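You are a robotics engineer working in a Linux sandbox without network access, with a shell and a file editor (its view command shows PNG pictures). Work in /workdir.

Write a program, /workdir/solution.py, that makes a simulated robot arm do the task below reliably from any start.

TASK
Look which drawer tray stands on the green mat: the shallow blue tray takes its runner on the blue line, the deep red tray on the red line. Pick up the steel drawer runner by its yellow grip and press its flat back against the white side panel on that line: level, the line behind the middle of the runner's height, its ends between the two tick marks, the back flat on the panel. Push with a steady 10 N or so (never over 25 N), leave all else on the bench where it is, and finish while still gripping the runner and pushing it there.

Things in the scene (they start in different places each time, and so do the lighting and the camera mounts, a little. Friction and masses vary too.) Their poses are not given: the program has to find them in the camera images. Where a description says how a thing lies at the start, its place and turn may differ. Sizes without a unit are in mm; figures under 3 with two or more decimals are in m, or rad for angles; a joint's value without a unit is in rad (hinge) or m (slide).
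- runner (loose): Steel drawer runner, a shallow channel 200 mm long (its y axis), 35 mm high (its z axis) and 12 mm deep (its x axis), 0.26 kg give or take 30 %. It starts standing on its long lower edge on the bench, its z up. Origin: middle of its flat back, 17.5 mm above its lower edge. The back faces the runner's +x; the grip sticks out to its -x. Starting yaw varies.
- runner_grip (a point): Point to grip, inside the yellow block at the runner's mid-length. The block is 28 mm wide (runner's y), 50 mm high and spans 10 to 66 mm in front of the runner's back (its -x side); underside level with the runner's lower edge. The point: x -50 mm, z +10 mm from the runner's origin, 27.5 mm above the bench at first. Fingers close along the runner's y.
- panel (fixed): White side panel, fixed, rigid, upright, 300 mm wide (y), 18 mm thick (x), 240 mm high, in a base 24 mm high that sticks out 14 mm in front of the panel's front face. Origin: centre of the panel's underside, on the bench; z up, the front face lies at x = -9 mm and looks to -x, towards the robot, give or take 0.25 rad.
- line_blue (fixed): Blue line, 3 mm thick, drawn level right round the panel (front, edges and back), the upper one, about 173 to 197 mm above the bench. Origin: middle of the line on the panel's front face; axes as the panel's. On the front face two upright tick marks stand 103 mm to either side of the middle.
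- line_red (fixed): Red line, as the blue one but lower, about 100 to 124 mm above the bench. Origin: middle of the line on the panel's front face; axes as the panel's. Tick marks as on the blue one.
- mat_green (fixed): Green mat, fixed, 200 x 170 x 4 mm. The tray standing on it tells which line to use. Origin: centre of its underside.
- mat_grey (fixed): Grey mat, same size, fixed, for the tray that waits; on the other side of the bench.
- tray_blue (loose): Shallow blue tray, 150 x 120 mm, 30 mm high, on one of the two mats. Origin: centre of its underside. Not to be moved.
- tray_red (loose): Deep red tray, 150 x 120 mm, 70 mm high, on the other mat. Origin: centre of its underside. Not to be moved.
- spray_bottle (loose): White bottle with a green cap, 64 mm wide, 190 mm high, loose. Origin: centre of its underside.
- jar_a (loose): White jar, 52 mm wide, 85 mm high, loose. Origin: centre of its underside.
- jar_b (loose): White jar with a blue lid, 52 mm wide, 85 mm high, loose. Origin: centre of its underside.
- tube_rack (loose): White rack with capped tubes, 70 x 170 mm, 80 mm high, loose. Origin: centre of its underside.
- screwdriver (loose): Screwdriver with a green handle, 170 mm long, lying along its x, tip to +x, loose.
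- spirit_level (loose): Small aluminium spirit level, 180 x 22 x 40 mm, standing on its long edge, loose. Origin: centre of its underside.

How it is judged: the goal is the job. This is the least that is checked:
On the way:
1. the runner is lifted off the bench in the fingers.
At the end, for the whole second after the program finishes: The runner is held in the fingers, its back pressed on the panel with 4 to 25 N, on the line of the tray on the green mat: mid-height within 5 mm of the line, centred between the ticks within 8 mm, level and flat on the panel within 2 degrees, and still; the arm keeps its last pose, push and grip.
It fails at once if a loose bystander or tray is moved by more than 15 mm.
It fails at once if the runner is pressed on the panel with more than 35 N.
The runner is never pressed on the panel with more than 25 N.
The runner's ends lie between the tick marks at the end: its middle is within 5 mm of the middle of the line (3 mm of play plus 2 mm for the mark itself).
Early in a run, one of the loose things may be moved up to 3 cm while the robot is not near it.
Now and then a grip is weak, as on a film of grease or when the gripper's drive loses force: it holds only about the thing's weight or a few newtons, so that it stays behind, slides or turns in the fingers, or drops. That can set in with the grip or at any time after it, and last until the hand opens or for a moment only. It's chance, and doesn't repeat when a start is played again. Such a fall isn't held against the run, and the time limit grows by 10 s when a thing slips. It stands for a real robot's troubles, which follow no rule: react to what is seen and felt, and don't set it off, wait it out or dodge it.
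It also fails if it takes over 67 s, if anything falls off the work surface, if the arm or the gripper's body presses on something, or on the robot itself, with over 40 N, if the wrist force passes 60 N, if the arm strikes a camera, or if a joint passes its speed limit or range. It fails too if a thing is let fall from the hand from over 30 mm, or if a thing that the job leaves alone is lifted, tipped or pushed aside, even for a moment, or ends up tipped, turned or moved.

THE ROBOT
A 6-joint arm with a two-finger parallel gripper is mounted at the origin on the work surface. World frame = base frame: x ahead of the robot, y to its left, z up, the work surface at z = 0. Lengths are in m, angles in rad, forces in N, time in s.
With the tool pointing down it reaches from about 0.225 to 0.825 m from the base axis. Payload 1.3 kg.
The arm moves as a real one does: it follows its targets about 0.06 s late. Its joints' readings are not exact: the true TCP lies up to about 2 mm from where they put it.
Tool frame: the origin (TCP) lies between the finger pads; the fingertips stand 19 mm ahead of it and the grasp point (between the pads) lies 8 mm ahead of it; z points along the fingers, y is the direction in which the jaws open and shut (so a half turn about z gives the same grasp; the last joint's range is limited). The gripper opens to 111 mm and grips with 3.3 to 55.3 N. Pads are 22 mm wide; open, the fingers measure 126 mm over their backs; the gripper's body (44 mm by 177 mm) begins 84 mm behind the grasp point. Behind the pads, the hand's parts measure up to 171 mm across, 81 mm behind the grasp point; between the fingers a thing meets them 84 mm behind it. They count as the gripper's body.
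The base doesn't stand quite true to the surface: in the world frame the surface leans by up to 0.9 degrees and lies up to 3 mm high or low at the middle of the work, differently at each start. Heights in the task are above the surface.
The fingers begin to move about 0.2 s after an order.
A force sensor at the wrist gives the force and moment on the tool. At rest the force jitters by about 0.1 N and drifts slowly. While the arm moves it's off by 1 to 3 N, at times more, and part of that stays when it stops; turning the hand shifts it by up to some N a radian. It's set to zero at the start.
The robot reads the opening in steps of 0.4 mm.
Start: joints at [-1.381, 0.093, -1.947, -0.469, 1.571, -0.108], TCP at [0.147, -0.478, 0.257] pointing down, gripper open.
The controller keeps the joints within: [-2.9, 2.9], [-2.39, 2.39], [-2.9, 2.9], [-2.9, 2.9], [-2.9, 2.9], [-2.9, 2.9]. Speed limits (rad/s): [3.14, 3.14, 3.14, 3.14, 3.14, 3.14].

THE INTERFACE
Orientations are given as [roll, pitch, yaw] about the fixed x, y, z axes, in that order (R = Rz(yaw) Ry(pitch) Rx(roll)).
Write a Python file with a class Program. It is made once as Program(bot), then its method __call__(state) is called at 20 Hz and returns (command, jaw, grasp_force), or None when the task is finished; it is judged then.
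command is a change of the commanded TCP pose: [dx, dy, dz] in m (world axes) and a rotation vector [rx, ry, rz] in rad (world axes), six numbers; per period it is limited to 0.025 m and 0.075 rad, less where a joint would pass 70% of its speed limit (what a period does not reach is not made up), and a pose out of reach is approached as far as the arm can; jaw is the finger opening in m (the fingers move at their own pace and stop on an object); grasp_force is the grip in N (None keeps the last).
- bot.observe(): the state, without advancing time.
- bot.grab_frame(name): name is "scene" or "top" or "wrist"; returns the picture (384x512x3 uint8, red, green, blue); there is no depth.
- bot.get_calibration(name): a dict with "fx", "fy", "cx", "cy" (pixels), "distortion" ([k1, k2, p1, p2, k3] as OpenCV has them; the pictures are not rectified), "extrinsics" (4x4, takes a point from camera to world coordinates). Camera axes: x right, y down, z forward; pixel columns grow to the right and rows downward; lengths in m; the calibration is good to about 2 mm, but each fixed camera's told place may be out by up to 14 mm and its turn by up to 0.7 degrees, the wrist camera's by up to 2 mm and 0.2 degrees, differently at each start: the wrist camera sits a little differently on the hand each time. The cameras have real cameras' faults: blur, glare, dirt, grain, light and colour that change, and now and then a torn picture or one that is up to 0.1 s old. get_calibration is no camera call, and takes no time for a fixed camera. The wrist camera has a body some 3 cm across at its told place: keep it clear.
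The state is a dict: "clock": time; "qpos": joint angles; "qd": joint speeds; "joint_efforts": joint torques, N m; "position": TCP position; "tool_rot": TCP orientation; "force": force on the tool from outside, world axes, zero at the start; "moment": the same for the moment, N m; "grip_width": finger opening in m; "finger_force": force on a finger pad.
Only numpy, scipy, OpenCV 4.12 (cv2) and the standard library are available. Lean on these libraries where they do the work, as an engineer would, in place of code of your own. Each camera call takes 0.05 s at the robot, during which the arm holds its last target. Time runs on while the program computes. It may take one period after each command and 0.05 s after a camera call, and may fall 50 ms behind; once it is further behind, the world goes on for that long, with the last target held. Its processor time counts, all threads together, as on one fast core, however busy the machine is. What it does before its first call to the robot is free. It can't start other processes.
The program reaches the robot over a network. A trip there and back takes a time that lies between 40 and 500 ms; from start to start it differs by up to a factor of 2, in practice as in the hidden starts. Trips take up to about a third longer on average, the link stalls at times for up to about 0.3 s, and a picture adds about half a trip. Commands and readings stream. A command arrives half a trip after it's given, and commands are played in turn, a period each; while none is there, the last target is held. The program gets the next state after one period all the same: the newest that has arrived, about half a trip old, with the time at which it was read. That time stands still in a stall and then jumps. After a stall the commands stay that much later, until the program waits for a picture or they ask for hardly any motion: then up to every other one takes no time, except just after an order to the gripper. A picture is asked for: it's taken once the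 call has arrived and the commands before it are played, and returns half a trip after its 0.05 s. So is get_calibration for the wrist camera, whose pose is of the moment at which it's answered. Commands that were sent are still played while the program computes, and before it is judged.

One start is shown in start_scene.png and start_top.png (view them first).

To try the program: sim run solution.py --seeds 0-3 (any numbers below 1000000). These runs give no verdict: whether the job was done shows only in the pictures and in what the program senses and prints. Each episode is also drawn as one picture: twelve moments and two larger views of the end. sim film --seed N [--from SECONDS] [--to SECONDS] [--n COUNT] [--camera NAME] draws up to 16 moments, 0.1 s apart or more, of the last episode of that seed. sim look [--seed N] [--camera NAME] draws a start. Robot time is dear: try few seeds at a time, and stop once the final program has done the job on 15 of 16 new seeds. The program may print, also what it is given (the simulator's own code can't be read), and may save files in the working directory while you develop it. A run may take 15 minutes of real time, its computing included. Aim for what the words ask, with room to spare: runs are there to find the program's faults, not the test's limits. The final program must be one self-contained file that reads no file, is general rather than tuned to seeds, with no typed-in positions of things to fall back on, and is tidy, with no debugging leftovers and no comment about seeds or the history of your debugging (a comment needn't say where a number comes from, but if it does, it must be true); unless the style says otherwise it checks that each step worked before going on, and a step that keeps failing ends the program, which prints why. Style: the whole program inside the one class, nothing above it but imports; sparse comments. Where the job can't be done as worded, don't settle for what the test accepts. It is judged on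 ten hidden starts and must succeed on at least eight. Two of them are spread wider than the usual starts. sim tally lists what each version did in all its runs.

View /workdir/start_scene.png

View /workdir/start_top.png

```bash
cd /workdir; ls -la; sim --help; sim run --help; sim look --help; sim film --help; nproc; python3 -c "import cv2,scipy,numpy;print(cv2.__version__,scipy.__version__,numpy.__version__)"
```

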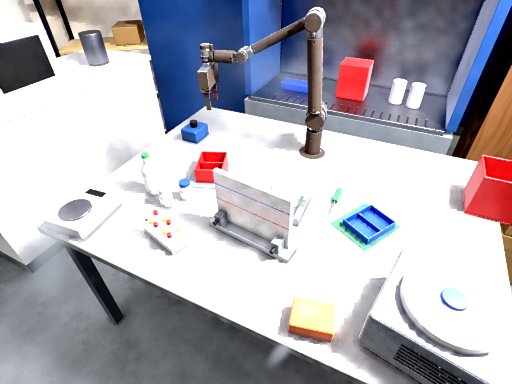

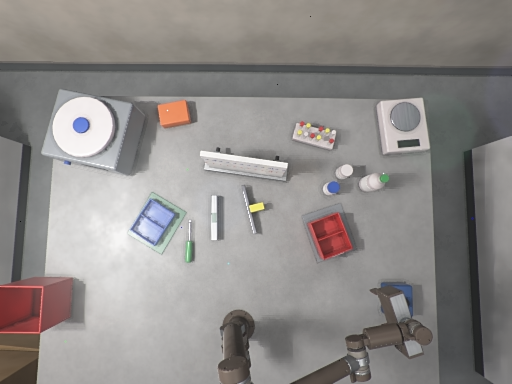

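```text
total 392
drwxr-xr-x  3 agent agent   4096 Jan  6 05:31 .
drwxr-xr-x 23 root  root    4096 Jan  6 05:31 ..
drwxr-xr-x  2 agent agent   4096 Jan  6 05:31 pics
-rw-r--r--  1 agent agent 185014 Jan  1  1970 start_scene.png
-rw-r--r--  1 agent agent 199889 Jan  1  1970 start_top.png
usage: sim [-h] {run,look,film,tally} ...

positional arguments:
  {run,look,film,tally}

options:
  -h, --help            show this help message and exit
usage: sim run [-h] [--seeds SEEDS] [--film] program

positional arguments:
  program

options:
  -h, --help     show this help message and exit
  --seeds SEEDS
  --film
usage: sim look [-h] [--seed SEED] [--camera CAMERA]

options:
  -h, --help       show this help message and exit
  --seed SEED
  --camera CAMERA
usage: sim film [-h] [--seed SEED] [--from START] [--to STOP] [--n N]
                [--camera CAMERA]

options:
  -h, --help       show this help message and exit
  --seed SEED
  --from START
  --to STOP
  --n N
  --camera CAMERA
4
4.12.0 1.16.1 2.3.5
```

```bash
cd /workdir; for s in 0 1 2 3 4 5; do for c in top scene wrist; do sim look --seed $s --camera $c; done; done; ls pics; sim tally
```

```text
picture: /workdir/pics/look_1.png
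picture: /workdir/pics/look_2.png
picture: /workdir/pics/look_3.png
picture: /workdir/pics/look_4.png
picture: /workdir/pics/look_5.png
picture: /workdir/pics/look_6.png
picture: /workdir/pics/look_7.png
picture: /workdir/pics/look_8.png
picture: /workdir/pics/look_9.png
picture: /workdir/pics/look_10.png
picture: /workdir/pics/look_11.png
picture: /workdir/pics/look_12.png
picture: /workdir/pics/look_13.png
picture: /workdir/pics/look_14.png
picture: /workdir/pics/look_15.png
picture: /workdir/pics/look_16.png
picture: /workdir/pics/look_17.png
picture: /workdir/pics/look_18.png
look_1.png
look_10.png
look_11.png
look_12.png
look_13.png
look_14.png
look_15.png
look_16.png
look_17.png
look_18.png
look_2.png
look_3.png
look_4.png
look_5.png
look_6.png
look_7.png
look_8.png
look_9.png
no runs yet
```

```bash
cd /workdir; mkdir -p dev; cat > dev/mont.py <<'E'
import sys,cv2,numpy as np
out,n=sys.argv[1],int(sys.argv[2])
ims=[cv2.imread(f) for f in sys.argv[3:]]
while len(ims)%n: ims.append(ims[0]*0)
cv2.imwrite(out,np.vstack([np.hstack(ims[i:i+n]) for i in range(0,len(ims),n)]))
E
python3 dev/mont.py dev/m1.png 3 pics/look_{1..9}.png; python3 dev/mont.py dev/m2.png 3 pics/look_{10..18}.png
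```

View /workdir/dev/m1.png

View /workdir/dev/m2.png

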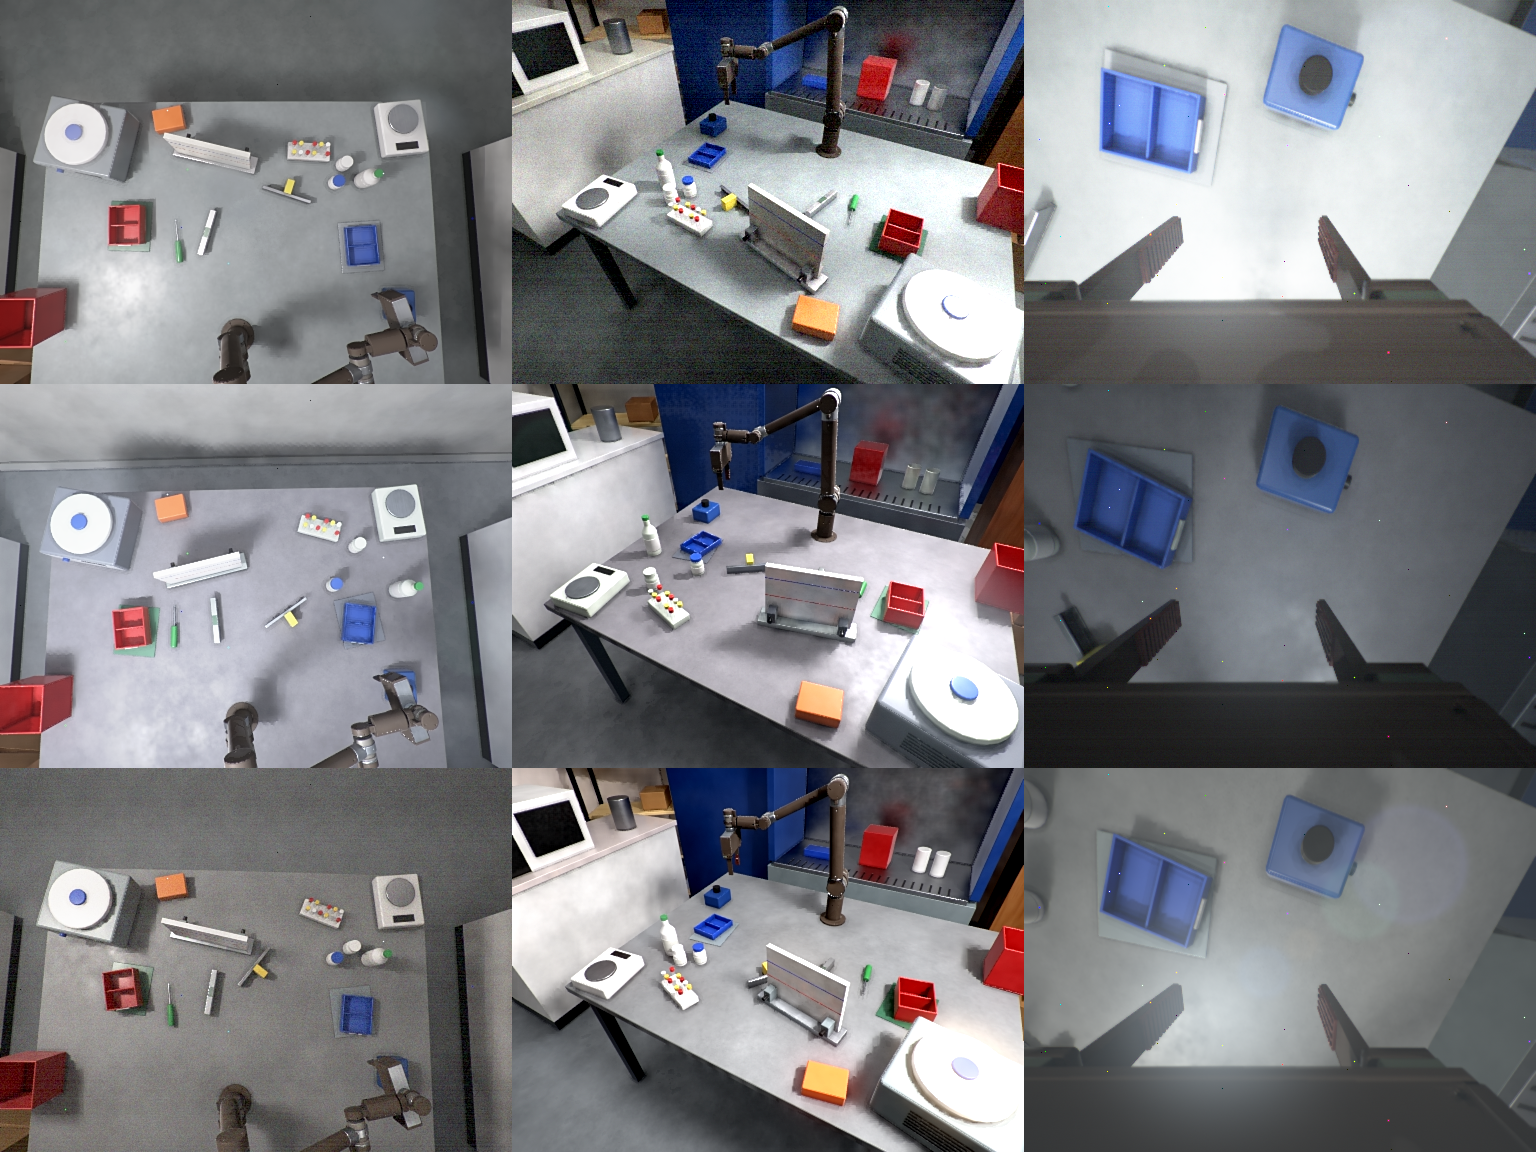

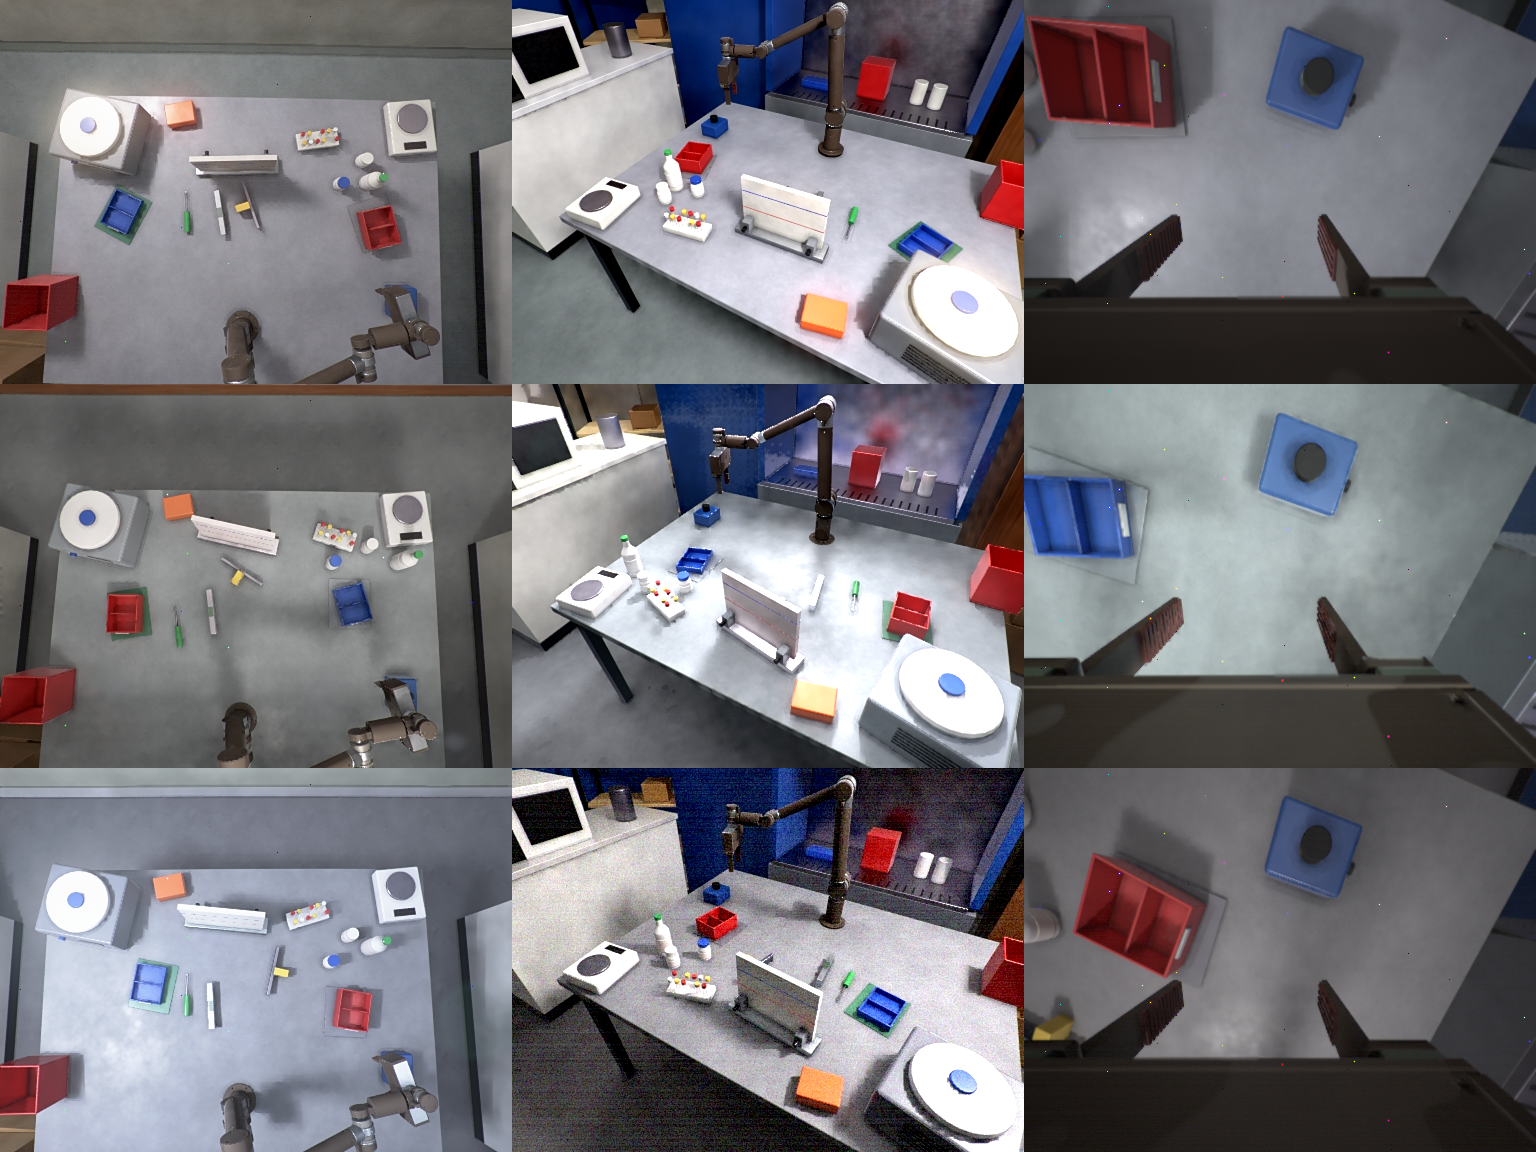

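```bash
cd /workdir; cat > dev/probe1.py <<'E'
import numpy as np, cv2, pickle
from scipy.spatial.transform import Rotation as Ro
class Program:
    def __init__(s,bot):
        s.bot=bot; s.log=[]; s.fr=[]; s.g=s.run()
    def __call__(s,st):
        s.st=st; s.log.append(st)
        try: return next(s.g)
        except StopIteration:
            pickle.dump((s.log,s.fr),open('/workdir/dev/p1.pkl','wb')); return None
    def shot(s,n):
        t0=s.bot.observe()['clock']
        im=s.bot.grab_frame(n); t1=s.bot.observe()['clock']; c=s.bot.get_calibration(n); o=s.bot.observe()
        print(n,t0,t1,o['clock'])
        s.fr.append((n,im,c,o))
    def go(s,p,R,n):
        dp=(np.array(p)-s.p); dr=(R*s.R.inv()).as_rotvec()
        u=np.diff((1-np.cos(np.linspace(0,np.pi,n+1)))/2)
        for k in u: yield (np.r_[dp*k,dr*k],0.111,None)
        s.p=np.array(p); s.R=R
        for i in range(12): yield (np.zeros(6),0.111,None)
        print(s.st['clock'],s.p-s.st['position'],(s.R*Ro.from_euler('xyz',s.st['tool_rot']).inv()).as_rotvec(),s.st['qpos'],s.st['force'])
    def run(s):
        print(s.st)
        s.p=np.array(s.st['position']); s.R=Ro.from_euler('xyz',s.st['tool_rot'])
        R0=s.R
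        for n in ['top','scene','wrist']:
            s.shot(n); print(s.fr[-1][2])
        yield from s.go([0.3,-0.3,0.35],Ro.from_rotvec([0,0,.6])*R0,40)
        s.shot('wrist')
        yield from s.go([0.38,-0.05,0.35],Ro.from_rotvec([0,0,1.2])*R0,40)
        s.shot('wrist')
        yield from s.go([0.38,0.05,0.32],Ro.from_rotvec([0,-.5,0])*s.R,30)
        s.shot('wrist')
        yield from s.go([0.35,0.05,0.32],Ro.from_rotvec([.4,0,0])*s.R,30)
        s.shot('wrist')
E
sim run dev/probe1.py --seeds 0
```

```text
seed 0: ran (12.74 s)
  peaks (forces smoothed over 0.04 s; joint_speed as a share of its limit): {'wrist_N': 1.89, 'joint_speed': 0.29}
  printed:
    {'clock': 0.0, 'qpos': array([-1.3796064 ,  0.10391481, -1.95385009, -0.45947755,  1.57401117,
           -0.10762184]), 'qd': array([ 0.00586321, -0.03976358,  0.04913217, -0.06426057, -0.01073317,
           -0.00042329]), 'joint_efforts': array([-1.65935282e-03, -1.04585481e+01,  8.10658493e+00, -1.85975685e+00,
           -6.82881352e-03,  1.33529405e-02]), 'position': array([ 0.14708905, -0.47388121,  0.2474568 ]), 'tool_rot': array([-3.13544279,  0.02698662, -1.27194577]), 'force': array([0., 0., 0.]), 'moment': array([-8.17357953e-05, -1.15004875e-03,  6.95676450e-04]), 'finger_force': 0.0, 'grip_width': 0.111168}
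    top 0.0 0.1583 0.1583
    {'fx': 314.064, 'fy': 313.624, 'cx': 254.132, 'cy': 191.652, 'distortion': array([-0.05533,  0.06123, -0.00026,  0.00124, -0.02078]), 'extrinsics': array([[-0.0130263 , -0.99388185,  0.10967759,  0.43073005],
           [-0.99989098,  0.01371011,  0.00548286, -0.07436107],
           [-0.00695301, -0.10959421, -0.99395209,  1.27345675],
           [ 0.        ,  0.        ,  0.        ,  1.        ]])}
    scene 0.1583 0.375 0.375
    {'fx': 313.136, 'fy': 312.77600000000007, 'cx': 255.148, 'cy': 190.724, 'distortion': array([-0.05472,  0.0615 ,  0.0004 ,  0.00075, -0.02051]), 'extrinsics': array([[-0.47704636,  0.56954358, -0.66936304,  1.30497405],
           [ 0.8786181 ,  0.32757666, -0.34745327,  0.34989916],
           [ 0.02137793, -0.7538658 , -0.65668055,  0.8918714 ],
           [ 0.        ,  0.        ,  0.        ,  1.        ]])}
    wrist 0.375 0.5833 0.6917
    {'fx': 215.68, 'fy': 230.688, 'cx': 255.24400000000003, 'cy': 190.476, 'distortion': array([0., 0., 0., 0., 0.]), 'extrinsics': array([[-0.95522693, -0.28549702, -0.0776722 ,  0.14551372],
           [-0.2957619 ,  0.91414398,  0.2772466 , -0.554113  ],
           [-0.0081495 ,  0.28780589, -0.95765409,  0.38964382],
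           [ 0.        ,  0.        ,  0.        ,  1.        ]])}
    3.2917 [ 0.00027856  0.00389802 -0.00997508] [0.02119781 0.01738832 0.00061856] [-0.91862511 -0.16854642 -1.87600004 -0.1363865   1.57113414 -0.24598256] [-1.00801512  0.0843234  -0.95918071]
    wrist 3.2917 3.5083 3.6167
    6.2167 [ 0.00037797  0.00337657 -0.00987541] [ 0.00777655  0.02608897 -0.00093665] [-0.28031951 -0.28121855 -1.95808982 -0.10562188  1.5709629  -0.20922971] [-1.90945794 -0.71262379 -0.84877835]
    wrist 6.2167 6.4333 6.5417
    8.6417 [ 0.00027515  0.00434102 -0.01035154] [0.00738652 0.02706552 0.00523681] [-0.02798318 -0.40330314 -2.43338157 -0.95973445  1.58332106  0.04854181] [-1.75720882 -0.96386789 -1.42378239]
    wrist 8.6417 8.8583 8.9667
    11.0667 [ 0.00037999  0.00418429 -0.00999756] [0.00704871 0.0224415  0.01483975] [-0.30983758 -0.54034106 -2.4931523  -0.79316828  2.06149862 -0.02898804] [-1.52787342 -0.19348975 -0.94809166]
    wrist 11.0667 11.2833 11.3917
seed 0 drawn, picture: /workdir/pics/film_1_0.png
1 run
```

```bash
cd /workdir; cat > dev/a1.py <<'E'
import pickle,numpy as np,cv2
from scipy.spatial.transform import Rotation as Ro
from scipy.optimize import least_squares
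np.set_printoptions(precision=4,suppress=True,linewidth=160)
log,fr=pickle.load(open('dev/p1.pkl','rb'))
for s in log[:14]+log[40:56]: print(s['clock'],s['position'],s['tool_rot'],s['force'])
def T(s):
    t=np.eye(4);t[:3,:3]=Ro.from_euler('xyz',s['tool_rot']).as_matrix();t[:3,3]=s['position'];return t
for n,im,c,o in fr:
    if n=='wrist': print(np.linalg.inv(T(o))@c['extrinsics'])
cv2.imwrite('dev/m.png',np.vstack([np.hstack([f[1] for f in fr[3:5]]),np.hstack([f[1] for f in fr[5:7]])])[:,:,::-1])
Q=np.array([s['qpos'] for s in log]);Ts=np.array([T(s) for s in log])
# orientation: try axis sign combos
import itertools
ax={'x':[1,0,0],'y':[0,1,0],'z':[0,0,1]}
best=[]
for seq in ['zyyyzx','zyyyxz','zyyyzy','zyyyxy','zyyyzz','zyyzyz','zyyxyx','zxxxzx','zxxxzy']:
  for sg in itertools.product([1,-1],repeat=6):
    R=Ro.identity(len(Q))
    for i in range(6): R=R*Ro.from_rotvec(np.outer(Q[:,i]*sg[i],ax[seq[i]]))
    D=R.inv()*Ro.from_matrix(Ts[:,:3,:3])
    best.append(((D*D.mean().inv()).magnitude().max(),seq,sg,D.mean().as_matrix()))
best.sort(key=lambda b:b[0])
for b in best[:3]:print(b)
E
python3 dev/a1.py
```

View /workdir/dev/m.png

View /workdir/pics/film_1_0.png

```text
0.0 [ 0.1471 -0.4739  0.2475] [-3.1354  0.027  -1.2719] [0. 0. 0.]
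0.7417 [ 0.1473 -0.4739  0.2477] [-3.1358  0.0264 -1.2715] [-0.3621 -0.107   0.1291]
0.7917 [ 0.1472 -0.4734  0.2467] [-3.1355  0.0291 -1.2714] [-0.3293  0.7823 -1.4801]
0.8417 [ 0.1471 -0.4734  0.2466] [-3.1356  0.0295 -1.2715] [-0.1519  0.1897 -1.2377]
0.8917 [ 0.1473 -0.4739  0.2476] [-3.1357  0.0266 -1.2714] [ 0.055  -0.1801  0.191 ]
0.9417 [ 0.1471 -0.4732  0.2468] [-3.1356  0.0294 -1.2707] [-0.284  -0.3839 -1.9735]
0.9917 [ 0.1472 -0.4731  0.2482] [-3.1365  0.0264 -1.2687] [ 0.0458  0.3246 -1.9747]
1.0417 [ 0.1474 -0.4731  0.2519] [-3.1379  0.0185 -1.2657] [ 0.1567  0.577  -0.0475]
1.0917 [ 0.1471 -0.4721  0.2549] [ 3.1368  0.015  -1.2598] [-0.6418 -0.3005 -0.7786]
1.1417 [ 0.1506 -0.4695  0.2581] [ 3.14    0.0116 -1.2496] [-0.1053  0.9187 -1.0378]
1.1917 [ 0.1556 -0.4665  0.2619] [-3.138   0.0062 -1.2364] [ 0.3318  0.1238 -0.896 ]
1.2417 [ 0.1599 -0.4632  0.2657] [-3.1369  0.0024 -1.2225] [-0.8146  0.5903 -0.949 ]
1.2917 [ 0.1633 -0.4593  0.2692] [-3.1399  0.0004 -1.2075] [-1.3984 -0.4318 -0.5455]
1.3417 [ 0.1669 -0.4547  0.2721] [ 3.1389  0.0005 -1.1909] [-0.9697  0.5949 -2.1307]
2.6917 [ 0.2982 -0.3052  0.3575] [-3.1372  0.0005 -0.6803] [-1.4697  0.0781 -0.9183]
2.7417 [ 0.2993 -0.3041  0.3586] [-3.1377  0.0003 -0.676 ] [-0.784   0.8297 -1.6372]
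2.7917 [ 0.2998 -0.3036  0.3593] [-3.1384  0.0002 -0.6734] [-0.8697  0.4494 -1.1406]
2.8417 [ 0.2999 -0.3035  0.3596] [-3.1393  0.0002 -0.6726] [-1.138   0.0436 -0.7755]
2.8917 [ 0.2998 -0.3036  0.3597] [-3.1398  0.0004 -0.6727] [-1.1955 -0.3045 -0.7647]
2.9417 [ 0.2998 -0.3037  0.3597] [-3.1401  0.0005 -0.6726] [-0.9258  0.1785 -0.9417]
2.9917 [ 0.2998 -0.3037  0.3597] [-3.1403  0.0004 -0.6727] [-1.1512 -0.1357 -0.8748]
3.0417 [ 0.2997 -0.3038  0.3598] [-3.1407  0.0004 -0.6727] [-1.1347  0.0835 -0.8495]
3.0917 [ 0.2998 -0.3038  0.3599] [-3.1407  0.0003 -0.6726] [-0.9292  0.3913 -0.9061]
3.1417 [ 0.2997 -0.3039  0.3599] [-3.141   0.0003 -0.6727] [-0.9799  0.0198 -0.9815]
3.1917 [ 0.2997 -0.3039  0.3599] [-3.141   0.0002 -0.6726] [-0.9365 -0.0316 -1.0066]
3.2417 [ 0.2997 -0.3039  0.36  ] [-3.1412  0.0002 -0.6727] [-1.0083 -0.0018 -0.929 ]
3.2917 [ 0.2997 -0.3039  0.36  ] [-3.1412  0.0002 -0.6726] [-1.008   0.0843 -0.9592]
3.6667 [ 0.2997 -0.3039  0.36  ] [-3.1414  0.0001 -0.6727] [-1.0769  0.0712 -0.9565]
3.7167 [ 0.2997 -0.304   0.36  ] [ 3.1416  0.0002 -0.6726] [-1.1458  0.1156 -0.9433]
3.7667 [ 0.2997 -0.304   0.36  ] [ 3.1416  0.0002 -0.6727] [-1.0893  0.0416 -0.9084]
[[ 0.0013 -0.9659 -0.2589  0.0725]
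 [ 1.      0.0018 -0.0016  0.0244]
 [ 0.002  -0.2589  0.9659 -0.1456]
 [ 0.      0.      0.      1.    ]]
[[ 0.0013 -0.9659 -0.2589  0.0725]
 [ 1.      0.0018 -0.0016  0.0244]
 [ 0.002  -0.2589  0.9659 -0.1456]
 [ 0.      0.      0.      1.    ]]
[[ 0.0013 -0.9659 -0.2589  0.0725]
 [ 1.      0.0018 -0.0016  0.0244]
 [ 0.002  -0.2589  0.9659 -0.1456]
 [ 0.      0.      0.      1.    ]]
[[ 0.0013 -0.9659 -0.2589  0.0725]
 [ 1.      0.0018 -0.0016  0.0244]
 [ 0.002  -0.2589  0.9659 -0.1456]
 [ 0.      0.      0.      1.    ]]
[[ 0.0013 -0.9659 -0.2589  0.0725]
 [ 1.      0.0018 -0.0016  0.0244]
 [ 0.002  -0.2589  0.9659 -0.1456]
 [ 0.      0.      0.      1.    ]]
(np.float64(1.1484236265056457e-15), 'zyyyzy', (1, 1, -1, 1, 1, -1), array([[-0., -1., -0.],
       [ 0.,  0., -1.],
       [ 1., -0.,  0.]]))
(np.float64(0.2544476684287238), 'zyyyzz', (1, 1, -1, 1, 1, -1), array([[ 0.1294, -0.9829, -0.1313],
       [-0.0235,  0.1294, -0.9913],
       [ 0.9913,  0.1313, -0.0064]]))
(np.float64(0.2544476684287239), 'zyyyzx', (1, 1, -1, 1, 1, 1), array([[ 0.1313, -0.9913,  0.0064],
       [-0.1294, -0.0235, -0.9913],
       [ 0.9829,  0.1294, -0.1313]]))
```

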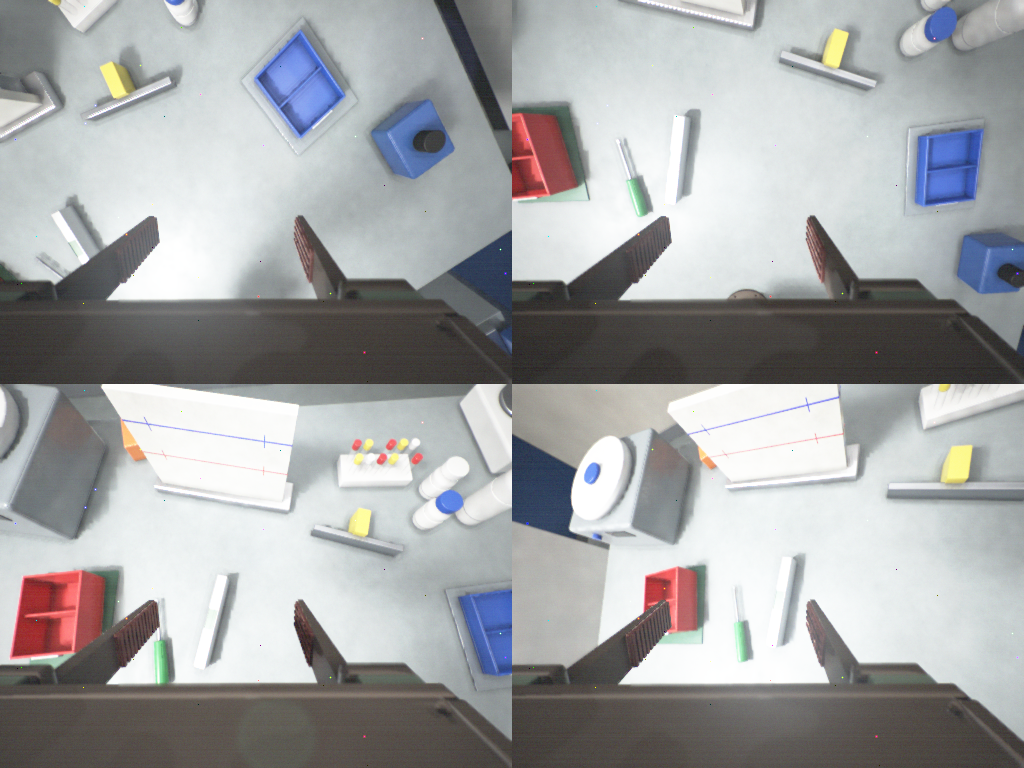

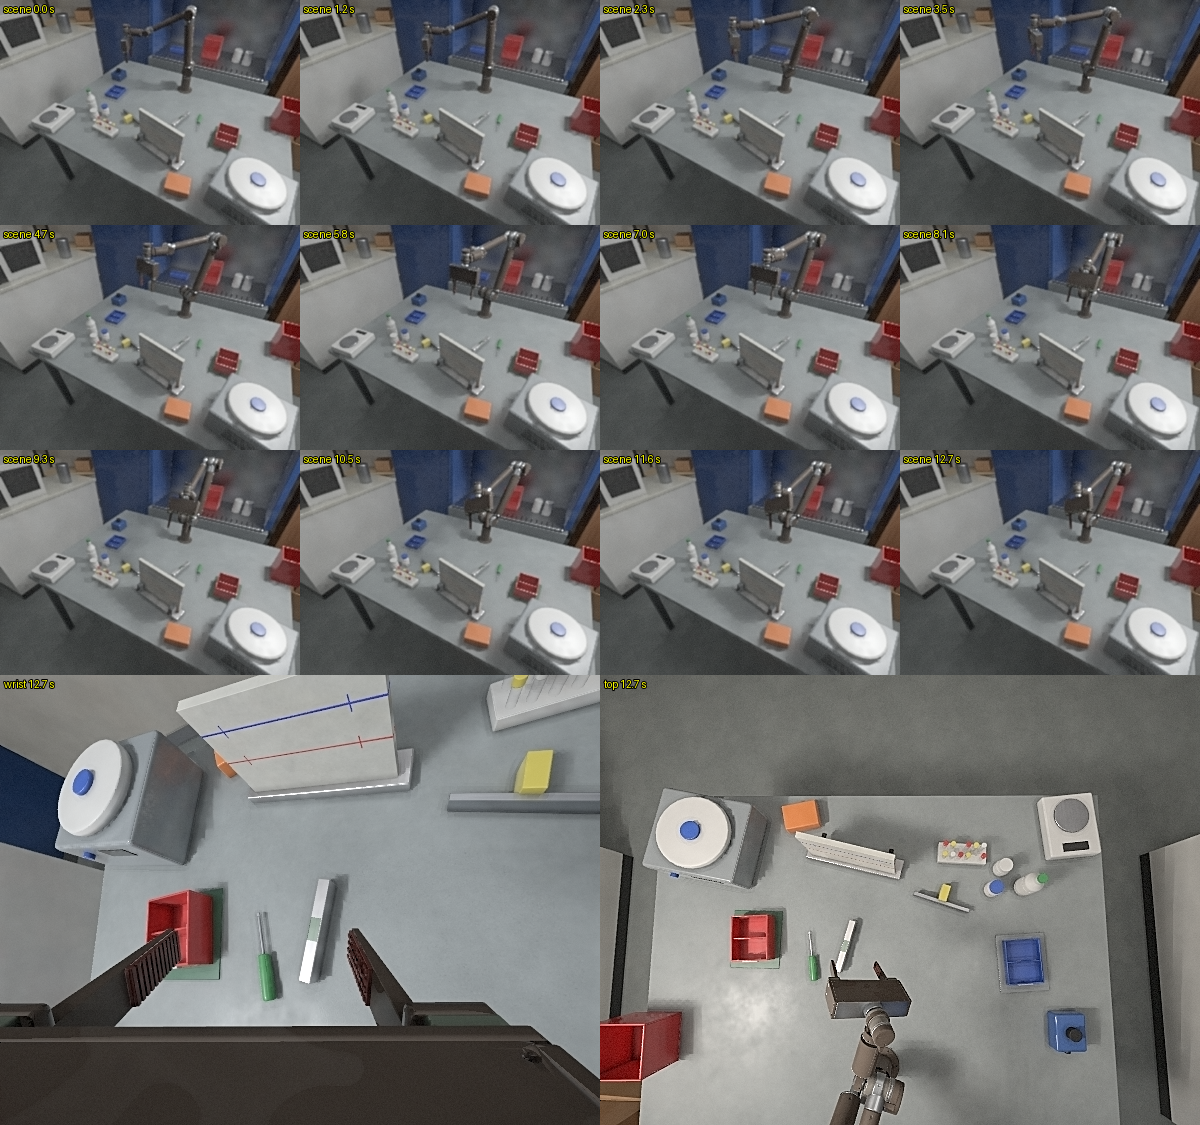

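```bash
cd /workdir; cat > dev/a2.py <<'E'
import pickle,numpy as np,cv2
from scipy.spatial.transform import Rotation as Ro
np.set_printoptions(precision=5,suppress=True,linewidth=160)
log,fr=pickle.load(open('dev/p1.pkl','rb'))
Q=np.array([s['qpos'] for s in log]);P=np.array([s['position'] for s in log])
ax=np.array([[0,0,1],[0,1,0],[0,-1,0],[0,1,0],[0,0,1],[0,-1,0.]])
R=Ro.identity(len(Q));A=[]
for i in range(6):
    R=R*Ro.from_rotvec(np.outer(Q[:,i],ax[i]));A.append(R.as_matrix())
A=np.concatenate(A,2)
keep=[0,1,2,3,5,6,8,9,11,12,13,15,17]
keep=[0,1,2,3,5,6,8,9,11,12,13,15,17]
x,res,rk,sv=np.linalg.lstsq(A.reshape(-1,18)[:,keep],P.ravel(),rcond=1e-9)
X=np.zeros(18);X[keep]=x
print(X.reshape(6,3),res,rk,sv)
E
python3 dev/a2.py
```

```text
[[-0.       0.0537   0.20605]
 [ 0.       0.       0.41059]
 [ 0.       0.       0.33732]
 [ 0.       0.       0.15819]
 [-0.      -0.20485  0.     ]
 [-0.       0.      -0.     ]] [0.] 13 [30.45516 30.41383 23.69097  4.2061   4.02185  1.76787  1.59329  1.30255  1.02736  0.86704  0.32618  0.2297   0.16299]
```

```bash
cd /workdir; cat > dev/a3.py <<'E'
import pickle,numpy as np,cv2
log,fr=pickle.load(open('dev/p1.pkl','rb'))
def z(i,x,y,w=128,h=96,k=6): return cv2.resize(fr[i][1][y:y+h,x:x+w],None,fx=k,fy=k,interpolation=cv2.INTER_CUBIC)
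cv2.imwrite('dev/m.png',np.vstack([np.hstack([z(3,65,40),z(4,255,10)]),np.hstack([z(6,370,40),z(5,100,0,256,192,3)])])[:,:,::-1])
E
python3 dev/a3.py
```

View /workdir/dev/m.png

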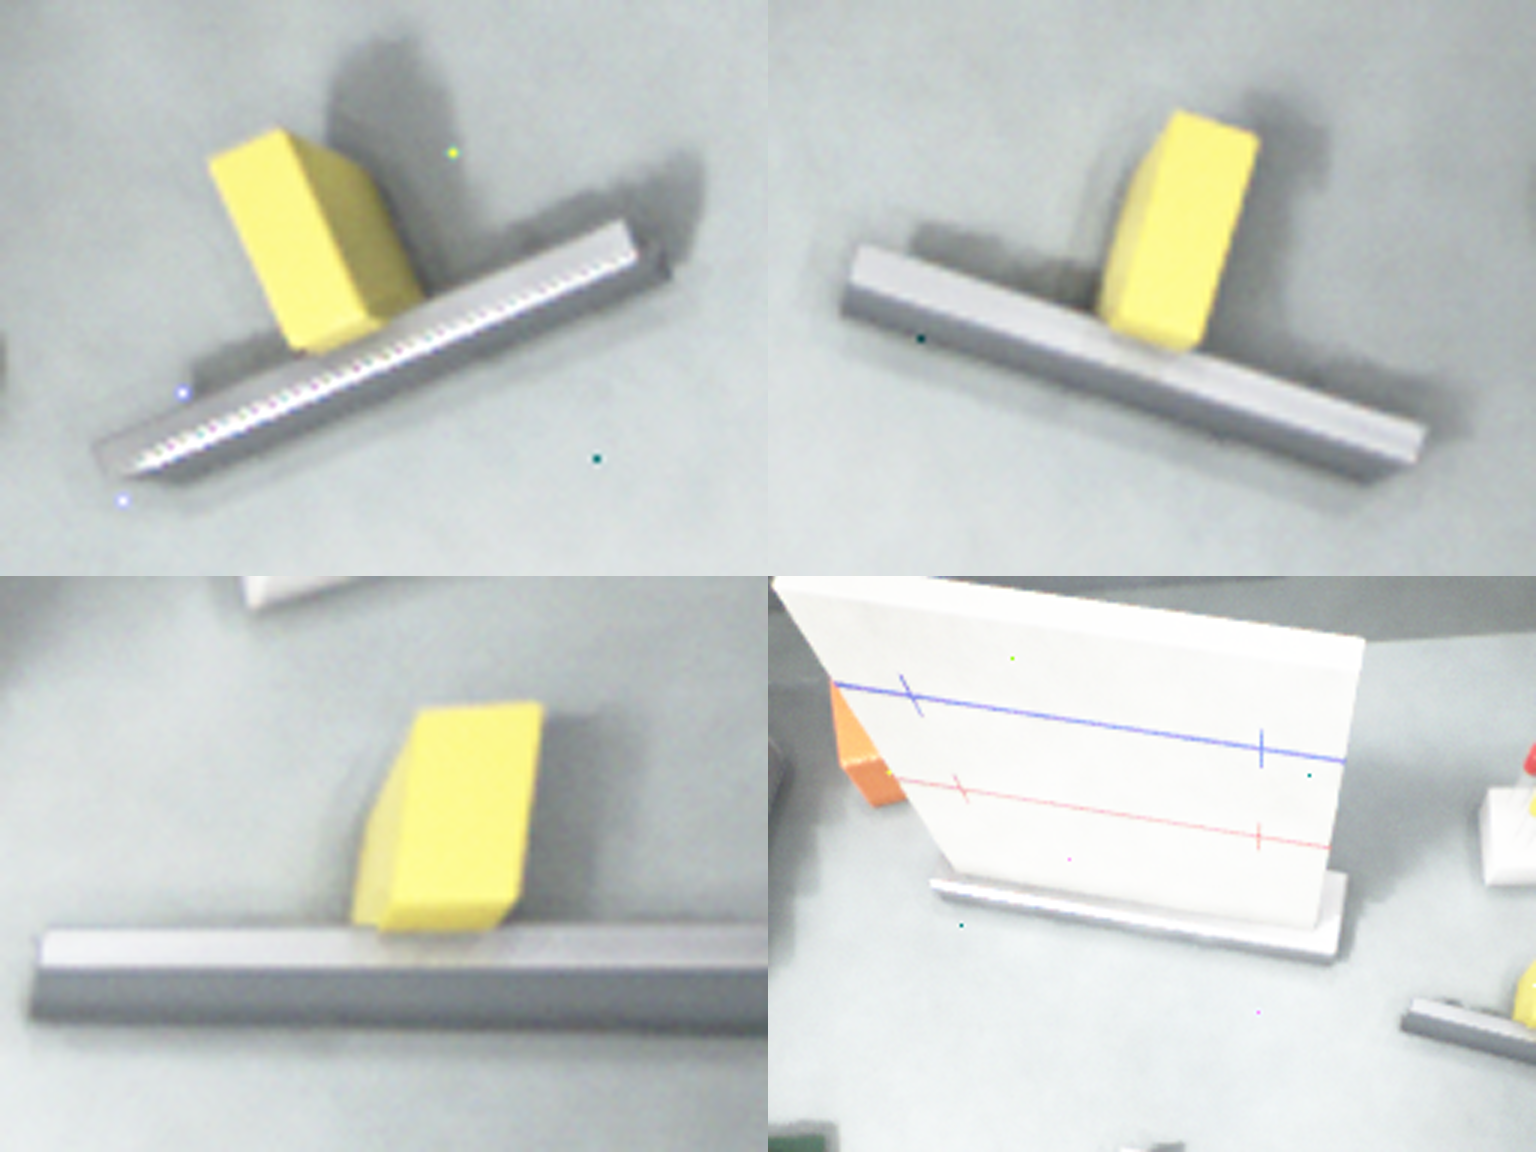

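```bash
cd /workdir; for s in $(seq 6 45); do sim look --seed $s --camera top >/dev/null; done; ls pics | wc -l; mkdir -p dev/tops; for s in $(seq 6 45); do cp pics/look_$((s+13)).png dev/tops/$s.png; done; for s in 0 1 2 3 4 5; do cp pics/look_$((3*s+1)).png dev/tops/$s.png; done
python3 - <<'E'
import cv2,numpy as np
ims=[cv2.imread(f'/workdir/dev/tops/{s}.png')[85:325,70:450] for s in range(6,46)]
for i,im in enumerate(ims): cv2.putText(im,str(i+6),(5,230),0,.6,(0,255,255),2)
for k in range(2): cv2.imwrite(f'/workdir/dev/m{k+1}.png',np.vstack([np.hstack(ims[20*k+i:20*k+i+4]) for i in range(0,20,4)]))
E
```

View /workdir/dev/m1.png

View /workdir/dev/m2.png

```text
59
```

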